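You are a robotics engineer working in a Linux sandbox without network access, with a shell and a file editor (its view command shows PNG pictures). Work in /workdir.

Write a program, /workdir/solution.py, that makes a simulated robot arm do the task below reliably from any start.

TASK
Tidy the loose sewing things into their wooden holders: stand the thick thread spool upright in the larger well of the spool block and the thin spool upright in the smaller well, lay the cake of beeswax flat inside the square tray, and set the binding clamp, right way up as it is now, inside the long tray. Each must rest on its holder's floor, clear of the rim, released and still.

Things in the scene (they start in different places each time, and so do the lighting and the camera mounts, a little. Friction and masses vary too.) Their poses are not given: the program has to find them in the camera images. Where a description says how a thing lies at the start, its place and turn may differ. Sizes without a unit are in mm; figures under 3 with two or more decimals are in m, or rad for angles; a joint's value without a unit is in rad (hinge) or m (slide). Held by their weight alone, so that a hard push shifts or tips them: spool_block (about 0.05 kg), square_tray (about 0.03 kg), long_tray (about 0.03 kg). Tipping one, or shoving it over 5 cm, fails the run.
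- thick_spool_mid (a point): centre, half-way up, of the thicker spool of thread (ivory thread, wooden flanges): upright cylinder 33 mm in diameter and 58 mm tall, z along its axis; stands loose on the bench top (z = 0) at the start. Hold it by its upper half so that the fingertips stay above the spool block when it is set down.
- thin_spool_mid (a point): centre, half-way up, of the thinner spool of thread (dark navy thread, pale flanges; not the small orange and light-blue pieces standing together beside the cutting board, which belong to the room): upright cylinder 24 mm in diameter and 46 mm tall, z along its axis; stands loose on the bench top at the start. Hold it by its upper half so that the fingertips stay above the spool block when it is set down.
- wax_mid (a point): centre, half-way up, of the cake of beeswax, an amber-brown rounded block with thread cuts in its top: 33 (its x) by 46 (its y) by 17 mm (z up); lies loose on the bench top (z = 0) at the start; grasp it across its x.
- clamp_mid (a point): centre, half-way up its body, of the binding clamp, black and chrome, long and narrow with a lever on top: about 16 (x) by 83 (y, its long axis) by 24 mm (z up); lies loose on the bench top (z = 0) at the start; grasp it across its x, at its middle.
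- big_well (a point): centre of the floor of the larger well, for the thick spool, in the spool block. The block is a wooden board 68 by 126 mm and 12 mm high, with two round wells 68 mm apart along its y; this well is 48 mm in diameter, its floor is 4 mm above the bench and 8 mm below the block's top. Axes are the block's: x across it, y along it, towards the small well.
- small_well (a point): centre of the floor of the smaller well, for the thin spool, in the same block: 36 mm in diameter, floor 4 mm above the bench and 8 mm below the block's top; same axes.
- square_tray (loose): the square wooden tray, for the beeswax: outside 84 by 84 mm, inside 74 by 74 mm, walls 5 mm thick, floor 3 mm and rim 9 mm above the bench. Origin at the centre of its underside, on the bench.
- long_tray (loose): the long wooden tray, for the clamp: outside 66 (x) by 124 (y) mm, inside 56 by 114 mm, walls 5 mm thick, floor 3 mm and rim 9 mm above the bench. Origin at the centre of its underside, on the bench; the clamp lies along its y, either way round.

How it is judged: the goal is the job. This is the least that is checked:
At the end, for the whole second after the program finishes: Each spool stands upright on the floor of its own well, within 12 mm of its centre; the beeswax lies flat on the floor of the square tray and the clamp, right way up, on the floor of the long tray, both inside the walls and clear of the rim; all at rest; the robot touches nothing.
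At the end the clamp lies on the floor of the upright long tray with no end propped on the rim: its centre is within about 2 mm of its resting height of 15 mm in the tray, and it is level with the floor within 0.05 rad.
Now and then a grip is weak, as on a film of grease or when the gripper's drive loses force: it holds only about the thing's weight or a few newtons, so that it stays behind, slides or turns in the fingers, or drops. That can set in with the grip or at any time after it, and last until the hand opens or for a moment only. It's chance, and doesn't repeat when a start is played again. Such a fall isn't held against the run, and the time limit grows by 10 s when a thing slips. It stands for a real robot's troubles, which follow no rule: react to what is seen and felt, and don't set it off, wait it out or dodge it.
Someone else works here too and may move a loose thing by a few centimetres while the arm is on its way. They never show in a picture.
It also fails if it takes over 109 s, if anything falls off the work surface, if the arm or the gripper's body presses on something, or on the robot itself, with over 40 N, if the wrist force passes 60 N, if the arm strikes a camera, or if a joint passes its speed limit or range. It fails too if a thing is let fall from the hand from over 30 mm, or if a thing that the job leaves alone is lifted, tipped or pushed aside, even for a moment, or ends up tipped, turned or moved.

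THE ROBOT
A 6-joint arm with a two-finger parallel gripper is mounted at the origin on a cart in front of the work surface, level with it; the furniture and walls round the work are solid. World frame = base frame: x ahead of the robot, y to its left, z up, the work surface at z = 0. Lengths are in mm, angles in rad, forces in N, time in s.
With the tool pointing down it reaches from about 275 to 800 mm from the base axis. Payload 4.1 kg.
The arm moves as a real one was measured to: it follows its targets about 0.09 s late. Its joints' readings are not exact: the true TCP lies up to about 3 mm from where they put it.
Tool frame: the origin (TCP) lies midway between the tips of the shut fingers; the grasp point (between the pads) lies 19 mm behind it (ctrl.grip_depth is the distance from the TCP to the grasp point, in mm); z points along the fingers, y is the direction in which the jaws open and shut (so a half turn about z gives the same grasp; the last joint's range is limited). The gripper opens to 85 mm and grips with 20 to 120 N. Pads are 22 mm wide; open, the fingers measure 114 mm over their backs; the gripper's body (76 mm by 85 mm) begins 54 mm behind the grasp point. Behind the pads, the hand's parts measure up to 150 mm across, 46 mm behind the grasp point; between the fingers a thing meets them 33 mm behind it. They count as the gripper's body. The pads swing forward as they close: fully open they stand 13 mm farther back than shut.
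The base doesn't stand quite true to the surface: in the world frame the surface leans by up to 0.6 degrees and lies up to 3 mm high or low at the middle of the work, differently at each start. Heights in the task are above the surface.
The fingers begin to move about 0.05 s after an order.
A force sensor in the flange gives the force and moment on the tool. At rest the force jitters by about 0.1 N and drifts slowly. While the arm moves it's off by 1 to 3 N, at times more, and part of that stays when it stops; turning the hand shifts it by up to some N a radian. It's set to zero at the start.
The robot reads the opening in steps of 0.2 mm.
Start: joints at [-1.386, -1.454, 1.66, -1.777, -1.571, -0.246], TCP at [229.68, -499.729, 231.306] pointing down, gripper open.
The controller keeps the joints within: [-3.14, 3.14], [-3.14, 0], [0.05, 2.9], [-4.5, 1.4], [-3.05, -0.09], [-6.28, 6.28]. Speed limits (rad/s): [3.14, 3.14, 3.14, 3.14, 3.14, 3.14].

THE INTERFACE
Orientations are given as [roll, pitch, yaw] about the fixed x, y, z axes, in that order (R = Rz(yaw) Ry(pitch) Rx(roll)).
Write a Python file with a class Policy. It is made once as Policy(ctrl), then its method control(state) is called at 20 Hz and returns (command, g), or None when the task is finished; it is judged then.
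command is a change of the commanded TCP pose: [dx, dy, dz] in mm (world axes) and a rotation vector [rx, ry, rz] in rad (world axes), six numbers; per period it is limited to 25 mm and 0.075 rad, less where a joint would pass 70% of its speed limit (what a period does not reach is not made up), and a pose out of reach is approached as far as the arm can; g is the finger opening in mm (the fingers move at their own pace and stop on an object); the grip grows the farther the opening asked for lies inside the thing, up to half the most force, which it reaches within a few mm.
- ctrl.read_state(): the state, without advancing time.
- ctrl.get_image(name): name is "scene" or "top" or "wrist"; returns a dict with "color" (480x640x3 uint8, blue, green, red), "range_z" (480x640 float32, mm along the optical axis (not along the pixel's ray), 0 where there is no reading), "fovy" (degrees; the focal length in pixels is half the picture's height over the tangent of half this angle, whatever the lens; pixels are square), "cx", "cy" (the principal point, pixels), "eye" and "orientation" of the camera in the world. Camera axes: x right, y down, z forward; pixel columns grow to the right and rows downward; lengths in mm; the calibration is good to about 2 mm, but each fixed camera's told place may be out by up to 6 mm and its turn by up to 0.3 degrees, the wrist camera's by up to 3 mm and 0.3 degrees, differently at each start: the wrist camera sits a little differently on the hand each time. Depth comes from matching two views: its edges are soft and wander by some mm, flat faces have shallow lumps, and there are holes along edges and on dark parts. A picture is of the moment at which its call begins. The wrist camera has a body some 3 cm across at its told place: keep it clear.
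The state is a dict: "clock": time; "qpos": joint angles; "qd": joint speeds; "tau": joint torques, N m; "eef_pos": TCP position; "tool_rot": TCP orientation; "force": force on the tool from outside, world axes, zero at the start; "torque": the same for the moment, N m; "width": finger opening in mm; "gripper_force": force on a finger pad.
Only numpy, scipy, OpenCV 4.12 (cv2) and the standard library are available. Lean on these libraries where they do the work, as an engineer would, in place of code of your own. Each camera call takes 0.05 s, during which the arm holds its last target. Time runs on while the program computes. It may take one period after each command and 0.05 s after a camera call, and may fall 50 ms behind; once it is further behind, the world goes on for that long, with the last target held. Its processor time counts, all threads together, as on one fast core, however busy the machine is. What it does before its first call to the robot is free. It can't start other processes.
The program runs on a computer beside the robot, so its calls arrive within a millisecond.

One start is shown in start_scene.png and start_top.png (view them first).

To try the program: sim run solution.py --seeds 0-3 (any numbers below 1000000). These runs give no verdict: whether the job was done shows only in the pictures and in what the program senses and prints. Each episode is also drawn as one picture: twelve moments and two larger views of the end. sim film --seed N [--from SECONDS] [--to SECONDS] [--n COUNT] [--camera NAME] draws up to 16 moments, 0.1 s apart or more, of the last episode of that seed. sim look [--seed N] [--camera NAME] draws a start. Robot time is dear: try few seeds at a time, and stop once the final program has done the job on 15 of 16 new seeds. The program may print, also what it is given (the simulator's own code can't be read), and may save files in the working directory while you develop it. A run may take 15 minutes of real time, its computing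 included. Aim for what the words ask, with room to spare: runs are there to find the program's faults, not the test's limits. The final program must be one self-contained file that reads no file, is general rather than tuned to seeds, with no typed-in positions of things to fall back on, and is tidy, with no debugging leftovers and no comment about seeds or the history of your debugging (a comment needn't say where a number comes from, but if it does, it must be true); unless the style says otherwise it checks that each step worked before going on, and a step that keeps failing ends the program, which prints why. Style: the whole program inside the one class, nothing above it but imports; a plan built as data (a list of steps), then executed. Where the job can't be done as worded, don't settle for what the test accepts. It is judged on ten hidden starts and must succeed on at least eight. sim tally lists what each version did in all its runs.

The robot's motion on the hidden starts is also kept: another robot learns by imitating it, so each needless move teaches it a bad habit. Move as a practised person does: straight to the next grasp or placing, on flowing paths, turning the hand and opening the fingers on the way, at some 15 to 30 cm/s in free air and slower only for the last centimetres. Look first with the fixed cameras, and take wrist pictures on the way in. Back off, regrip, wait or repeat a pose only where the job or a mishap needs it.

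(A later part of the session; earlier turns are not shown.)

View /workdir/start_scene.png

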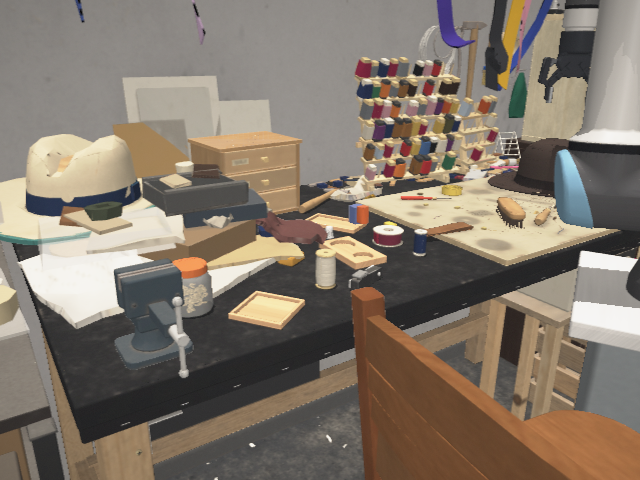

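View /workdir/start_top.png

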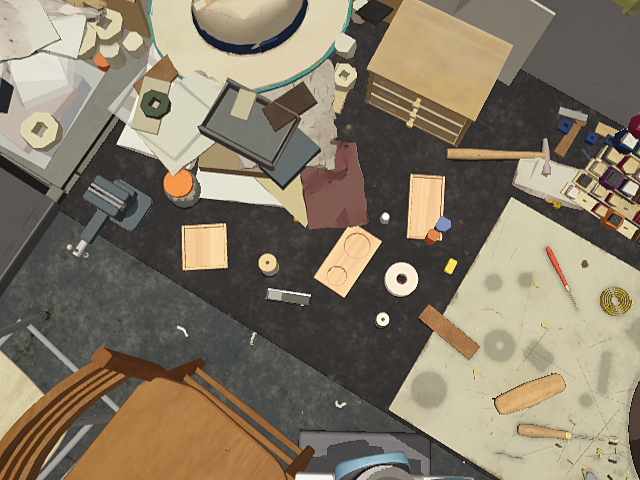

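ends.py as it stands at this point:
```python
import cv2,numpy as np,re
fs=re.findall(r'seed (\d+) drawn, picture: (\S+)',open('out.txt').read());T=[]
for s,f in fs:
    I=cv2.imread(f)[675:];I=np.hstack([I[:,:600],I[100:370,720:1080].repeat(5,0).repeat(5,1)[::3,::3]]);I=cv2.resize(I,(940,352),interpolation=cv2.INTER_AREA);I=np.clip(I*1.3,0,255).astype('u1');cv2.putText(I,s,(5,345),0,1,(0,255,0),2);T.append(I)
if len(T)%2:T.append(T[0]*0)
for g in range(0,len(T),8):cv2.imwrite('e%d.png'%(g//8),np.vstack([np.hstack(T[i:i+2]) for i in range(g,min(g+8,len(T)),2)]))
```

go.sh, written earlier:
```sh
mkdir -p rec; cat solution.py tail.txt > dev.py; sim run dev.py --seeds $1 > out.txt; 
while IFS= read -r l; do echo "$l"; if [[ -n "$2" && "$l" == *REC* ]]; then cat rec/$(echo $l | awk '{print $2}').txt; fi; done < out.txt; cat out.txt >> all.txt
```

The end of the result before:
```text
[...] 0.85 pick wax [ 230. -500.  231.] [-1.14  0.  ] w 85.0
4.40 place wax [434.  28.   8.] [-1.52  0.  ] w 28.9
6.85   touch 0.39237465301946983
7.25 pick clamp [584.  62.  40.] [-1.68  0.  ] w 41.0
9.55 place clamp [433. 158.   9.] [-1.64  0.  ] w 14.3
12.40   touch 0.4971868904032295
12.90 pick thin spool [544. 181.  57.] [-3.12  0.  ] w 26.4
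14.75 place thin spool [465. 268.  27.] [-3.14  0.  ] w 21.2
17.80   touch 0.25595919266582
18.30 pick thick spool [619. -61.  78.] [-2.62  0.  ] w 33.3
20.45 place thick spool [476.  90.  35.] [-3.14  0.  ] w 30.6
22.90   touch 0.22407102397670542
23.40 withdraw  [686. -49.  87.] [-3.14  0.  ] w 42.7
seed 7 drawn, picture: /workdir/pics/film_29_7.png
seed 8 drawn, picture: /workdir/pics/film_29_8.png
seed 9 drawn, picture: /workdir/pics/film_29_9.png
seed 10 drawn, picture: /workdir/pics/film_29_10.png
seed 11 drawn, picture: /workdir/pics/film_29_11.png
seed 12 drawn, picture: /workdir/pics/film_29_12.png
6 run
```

```bash
cd /workdir; bash go.sh 24,25,28,29,33,34 v | cut -c1-300 | grep -vE "track .* True .*True|^[0-9.]+ (check|schedule|survey)"; python3 ends.py
```

View /workdir/e0.png

```text
seed 24: ran (28.25 s)
  peaks (forces smoothed over 0.04 s; joint_speed as a share of its limit): {'wrist_N': 9.04, 'joint_speed': 0.68}; upsets: ['thick_spool was moved 35 mm at 2.7 s']
  printed:
    All four things are in their holders.
    REC r336493
0.80   find [('thick spool', [440.9, 105.3, 0.0], True), ('thin spool', [421.1, 176.7, 0.0], True), ('wax', [510.3, 91.9, 1.2], True), ('clamp', [632.0, 79.3, 0.4], False), ('block', [532.8, 303.8, 3.2], True), ('square tray', [530.9, 189.0, 1.4], True), ('long tray', [695.8, -12.9, -0.0], True)]
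3.35   find [('clamp', None, False)]
4.10   find [('clamp', None, False)]
4.90   find [('clamp', [620.0, 116.5, 1.8], False)]
4.95 pick thick spool [501.  63.  89.] [-3.04  0.9 ] w 85.0
7.10 place thick spool [417.  82.  30.] [-3.14  0.  ] w 30.8
9.60   touch 0.20532871981397705
10.10 pick thin spool [571. 298.  83.] [-3.14  0.  ] w 42.8
12.20 place thin spool [428. 169.  24.] [-3.14  0.  ] w 21.4
14.25   touch 0.08578227543641148
14.75 pick wax [503. 294.  74.] [-3.14  0.  ] w 33.5
17.05 place wax [517.  83.   4.] [-1.88  0.  ] w 29.9
19.50   touch 0.28091667642537566
19.95 pick clamp [537. 182.  43.] [-3.26  0.  ] w 42.0
20.50   track clamp True [0. 0. 0.] doubt 131.9 shown 0.00 abs 0.00 False bench 0.1
21.15   track clamp True [0. 0. 0.] doubt 90.7 shown 0.03 abs 0.00 False bench 0.3
23.15 place clamp [620. 117.   7.] [-4.44  0.  ] w 14.5
25.90   touch 0.5383136474316572
26.40 withdraw  [702. -22.  54.] [-3.16  0.  ] w 26.5
seed 25: ran (26.95 s)
  peaks (forces smoothed over 0.04 s; joint_speed as a share of its limit): {'wrist_N': 11.98, 'joint_speed': 0.38}
  printed:
    All four things are in their holders.
    REC r338659
0.85   find [('thick spool', [422.2, 39.1, 0.0], True), ('thin spool', [506.2, 52.6, 0.0], True), ('wax', [419.9, 108.0, 0.8], True), ('clamp', [485.1, 278.0, 1.3], True), ('block', [612.4, -107.0, 3.0], True), ('square tray', [624.8, 73.9, 0.1], False), ('long tray', [548.7, 172.3, 0.1], True)]
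3.40   find [('square tray', [631.5, 74.6, 0.1], True)]
3.45 pick wax [587. -46.  89.] [-2.14  0.9 ] w 85.0
5.90 place wax [426. 109.   7.] [-2.35  0.  ] w 29.2
8.60   touch 0.33618016327866584
9.00   track wax True [0. 0. 0.] doubt 99.1 shown 0.00 abs 0.00 False bench 0.9
9.00 pick clamp [631.  75.  37.] [-1.48  0.  ] w 41.3
11.40 place clamp [494. 281.   8.] [-1.77  0.  ] w 14.3
14.10   touch -0.05365835910080463
14.60 pick thin spool [554. 174.  55.] [-3.01  0.  ] w 26.4
16.55 place thin spool [511.  55.  27.] [-3.14  0.  ] w 21.2
19.30   touch 0.17271281251756676
19.80   track thin spool True [0.  0.2 0. ] doubt 0.0 shown 0.94 abs 0.05 False bench 1.8
19.80 pick thick spool [ 581. -100.   75.] [-3.67  0.  ] w 33.3
21.95 place thick spool [429.  40.  34.] [-3.14  0.  ] w 30.8
24.60   touch 0.24368904120530743
25.10 withdraw  [ 649. -112.   83.] [-3.14  0.  ] w 42.8
seed 28: ran (27.3 s)
  peaks (forces smoothed over 0.04 s; joint_speed as a share of its limit): {'wrist_N': 10.47, 'joint_speed': 0.68}
  printed:
    All four things are in their holders.
    REC r310465
0.80   find [('thick spool', [420.7, 16.7, 0.0], True), ('thin spool', [475.6, 69.8, 0.0], True), ('wax', None, False), ('clamp', [409.1, 218.8, 2.0], True), ('block', [526.2, 164.8, 2.8], True), ('square tray', [685.9, -32.8, 0.1], True), ('long tray', [534.8, 305.8, 0.1], True)]
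3.30   find [('wax', None, False)]
3.95   find [('wax', None, False)]
4.65   find [('wax', [630.6, 106.0, 1.0], True)]
4.70 pick thick spool [506.  61.  89.] [-3.03  0.9 ] w 85.0
5.25   track thick spool True [ 1.8 -1.3  0. ] doubt 0.0 shown 0.99 abs 0.01 False bench 1.7
5.90   track thick spool True [-1.   0.3  0. ] doubt 2.0 shown 0.92 abs 0.08 False bench 1.0
6.80 place thick spool [424.   9.  33.] [-3.14  0.  ] w 30.8
9.20   touch 0.12449863757704094
9.70 pick wax [556. 147.  83.] [-3.14  0.  ] w 42.8
10.05   track wax True [0. 0. 0.] doubt 109.0 shown 0.01 abs 0.00 False bench 2.2
10.75   track wax True [0. 0. 0.] doubt 110.6 shown 0.00 abs 0.00 False bench 2.5
12.65 place wax [631. 106.   7.] [-2.16  0.  ] w 29.9
15.00   touch 0.18506919275238154
15.45 pick thin spool [686. -40.  45.] [-3.  0.] w 42.0
17.70 place thin spool [477.  64.  26.] [-3.14  0.  ] w 21.4
19.60   touch 0.17981608406289595
20.10 pick clamp [493. 172.  74.] [-3.14  0.  ] w 33.5
22.45 place clamp [413. 209.   8.] [-4.38  0.  ] w 14.5
24.95   touch 0.1000256875810912
25.45 withdraw  [536. 300.  56.] [-3.04  0.  ] w 26.5
seed 29: ran (25.2 s)
  peaks (forces smoothed over 0.04 s; joint_speed as a share of its limit): {'wrist_N': 8.75, 'joint_speed': 0.49}
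  printed:
    All four things are in their holders.
    REC r345527
0.95   find [('thick spool', [424.9, 194.1, 0.0], True), ('thin spool', [635.0, 149.8, 0.0], True), ('wax', [515.2, 200.2, 1.9], True), ('clamp', [418.9, 14.6, 1.4], True), ('block', [553.1, 305.4, 3.3], True), ('square tray', [526.6, 83.6, -0.0], True), ('long tray', [691.0, 1.0, 0.0], True)]
1.00 pick clamp [ 230. -500.  231.] [-1.14  0.  ] w 85.0
4.45 place clamp [422.  13.  10.] [-1.73  0.  ] w 14.3
7.15   touch 0.3661960631712162
7.65 pick thin spool [694.  -1.  58.] [-3.09  0.  ] w 26.4
9.95 place thin spool [637. 149.  27.] [-2.36  0.  ] w 21.2
12.40   touch 0.1972602597896298
12.90 pick wax [521. 300.  74.] [-3.14  0.  ] w 33.3
15.75 place wax [519. 200.   6.] [-4.37  0.  ] w 29.1
18.15   touch 0.2564608875333896
18.55 pick thick spool [530.  82.  38.] [-3.17  0.  ] w 41.1
20.50 place thick spool [431. 194.  33.] [-3.14  0.  ] w 30.8
22.85   touch 0.313620787592626
23.35 withdraw  [588. 309.  82.] [-3.14  0.  ] w 42.8
seed 33: ran (29.35 s)
  peaks (forces smoothed over 0.04 s; joint_speed as a share of its limit): {'wrist_N': 10.72, 'joint_speed': 0.68}; upsets: ['thick_spool was moved 18 mm at 4.2 s']
  printed:
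    All four things are in their holders.
    REC r357741
0.90   find [('thick spool', [445.7, 165.8, 0.0], True), ('thin spool', [421.2, 108.3, 0.0], True), ('wax', [593.2, -59.3, 0.6], True), ('clamp', [471.1, 43.4, 0.1], True), ('block', [661.7, 135.8, 2.4], False), ('square tray', [541.6, 149.5, 0.0], True), ('long tray', [544.8, 313.8, 3.0], True)]
3.55   find [('block', [686.9, 86.1, 3.2], False)]
4.45   find [('block', [686.4, 86.1, 3.2], False)]
5.35   find [('block', [685.3, 86.2, 3.2], False)]
5.40 pick clamp [506.  56.  89.] [-3.04  0.9 ] w 85.0
6.55   OTHER thick spool [19.4  2.9  0. ]
7.55 place clamp [474.  43.   6.] [-3.04  0.  ] w 14.5
10.35   touch 0.5193596768972188
10.80 pick thin spool [545. 314.  46.] [-3.27  0.  ] w 26.5
13.15 place thin spool [423. 108.  25.] [-2.88  0.  ] w 21.4
14.35   track block True [0. 0. 0.] doubt 244.4 shown 0.00 abs 0.00 False bench -2.0
14.75   track block True [0. 0. 0.] doubt 182.1 shown 0.00 abs 0.00 False bench -1.9
15.85   touch 0.4405053432249417
16.35 pick wax [649.  85.  72.] [-3.14  0.  ] w 33.5
18.55 place wax [595. -61.   4.] [-2.44  0.  ] w 29.6
21.40   touch 0.45870298691658995
21.80 pick thick spool [542. 150.  36.] [-3.12  0.  ] w 41.7
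23.75 place thick spool [466. 168.  31.] [-3.14  0.  ] w 30.8
25.20   track block True [0. 0. 0.] doubt 101.0 shown 0.02 abs 0.00 False bench -1.8
25.60   track block True [0. 0. 0.] doubt 102.2 shown 0.05 abs 0.00 False bench -1.9
26.95   touch 0.47261985872886214
27.45 withdraw  [717.  88.  84.] [-1.57  0.  ] w 42.8
seed 34: stopped at 17.69 s: the force at the wrist passed 60 N (17.69 s)
  peaks (forces smoothed over 0.04 s; joint_speed as a share of its limit): {'wrist_N': 64.07, 'joint_speed': 0.54}
seed 24 drawn, picture: /workdir/pics/film_35_24.png
seed 25 drawn, picture: /workdir/pics/film_35_25.png
seed 28 drawn, picture: /workdir/pics/film_35_28.png
seed 29 drawn, picture: /workdir/pics/film_35_29.png
seed 33 drawn, picture: /workdir/pics/film_35_33.png
seed 34 drawn, picture: /workdir/pics/film_35_34.png
6 run
```

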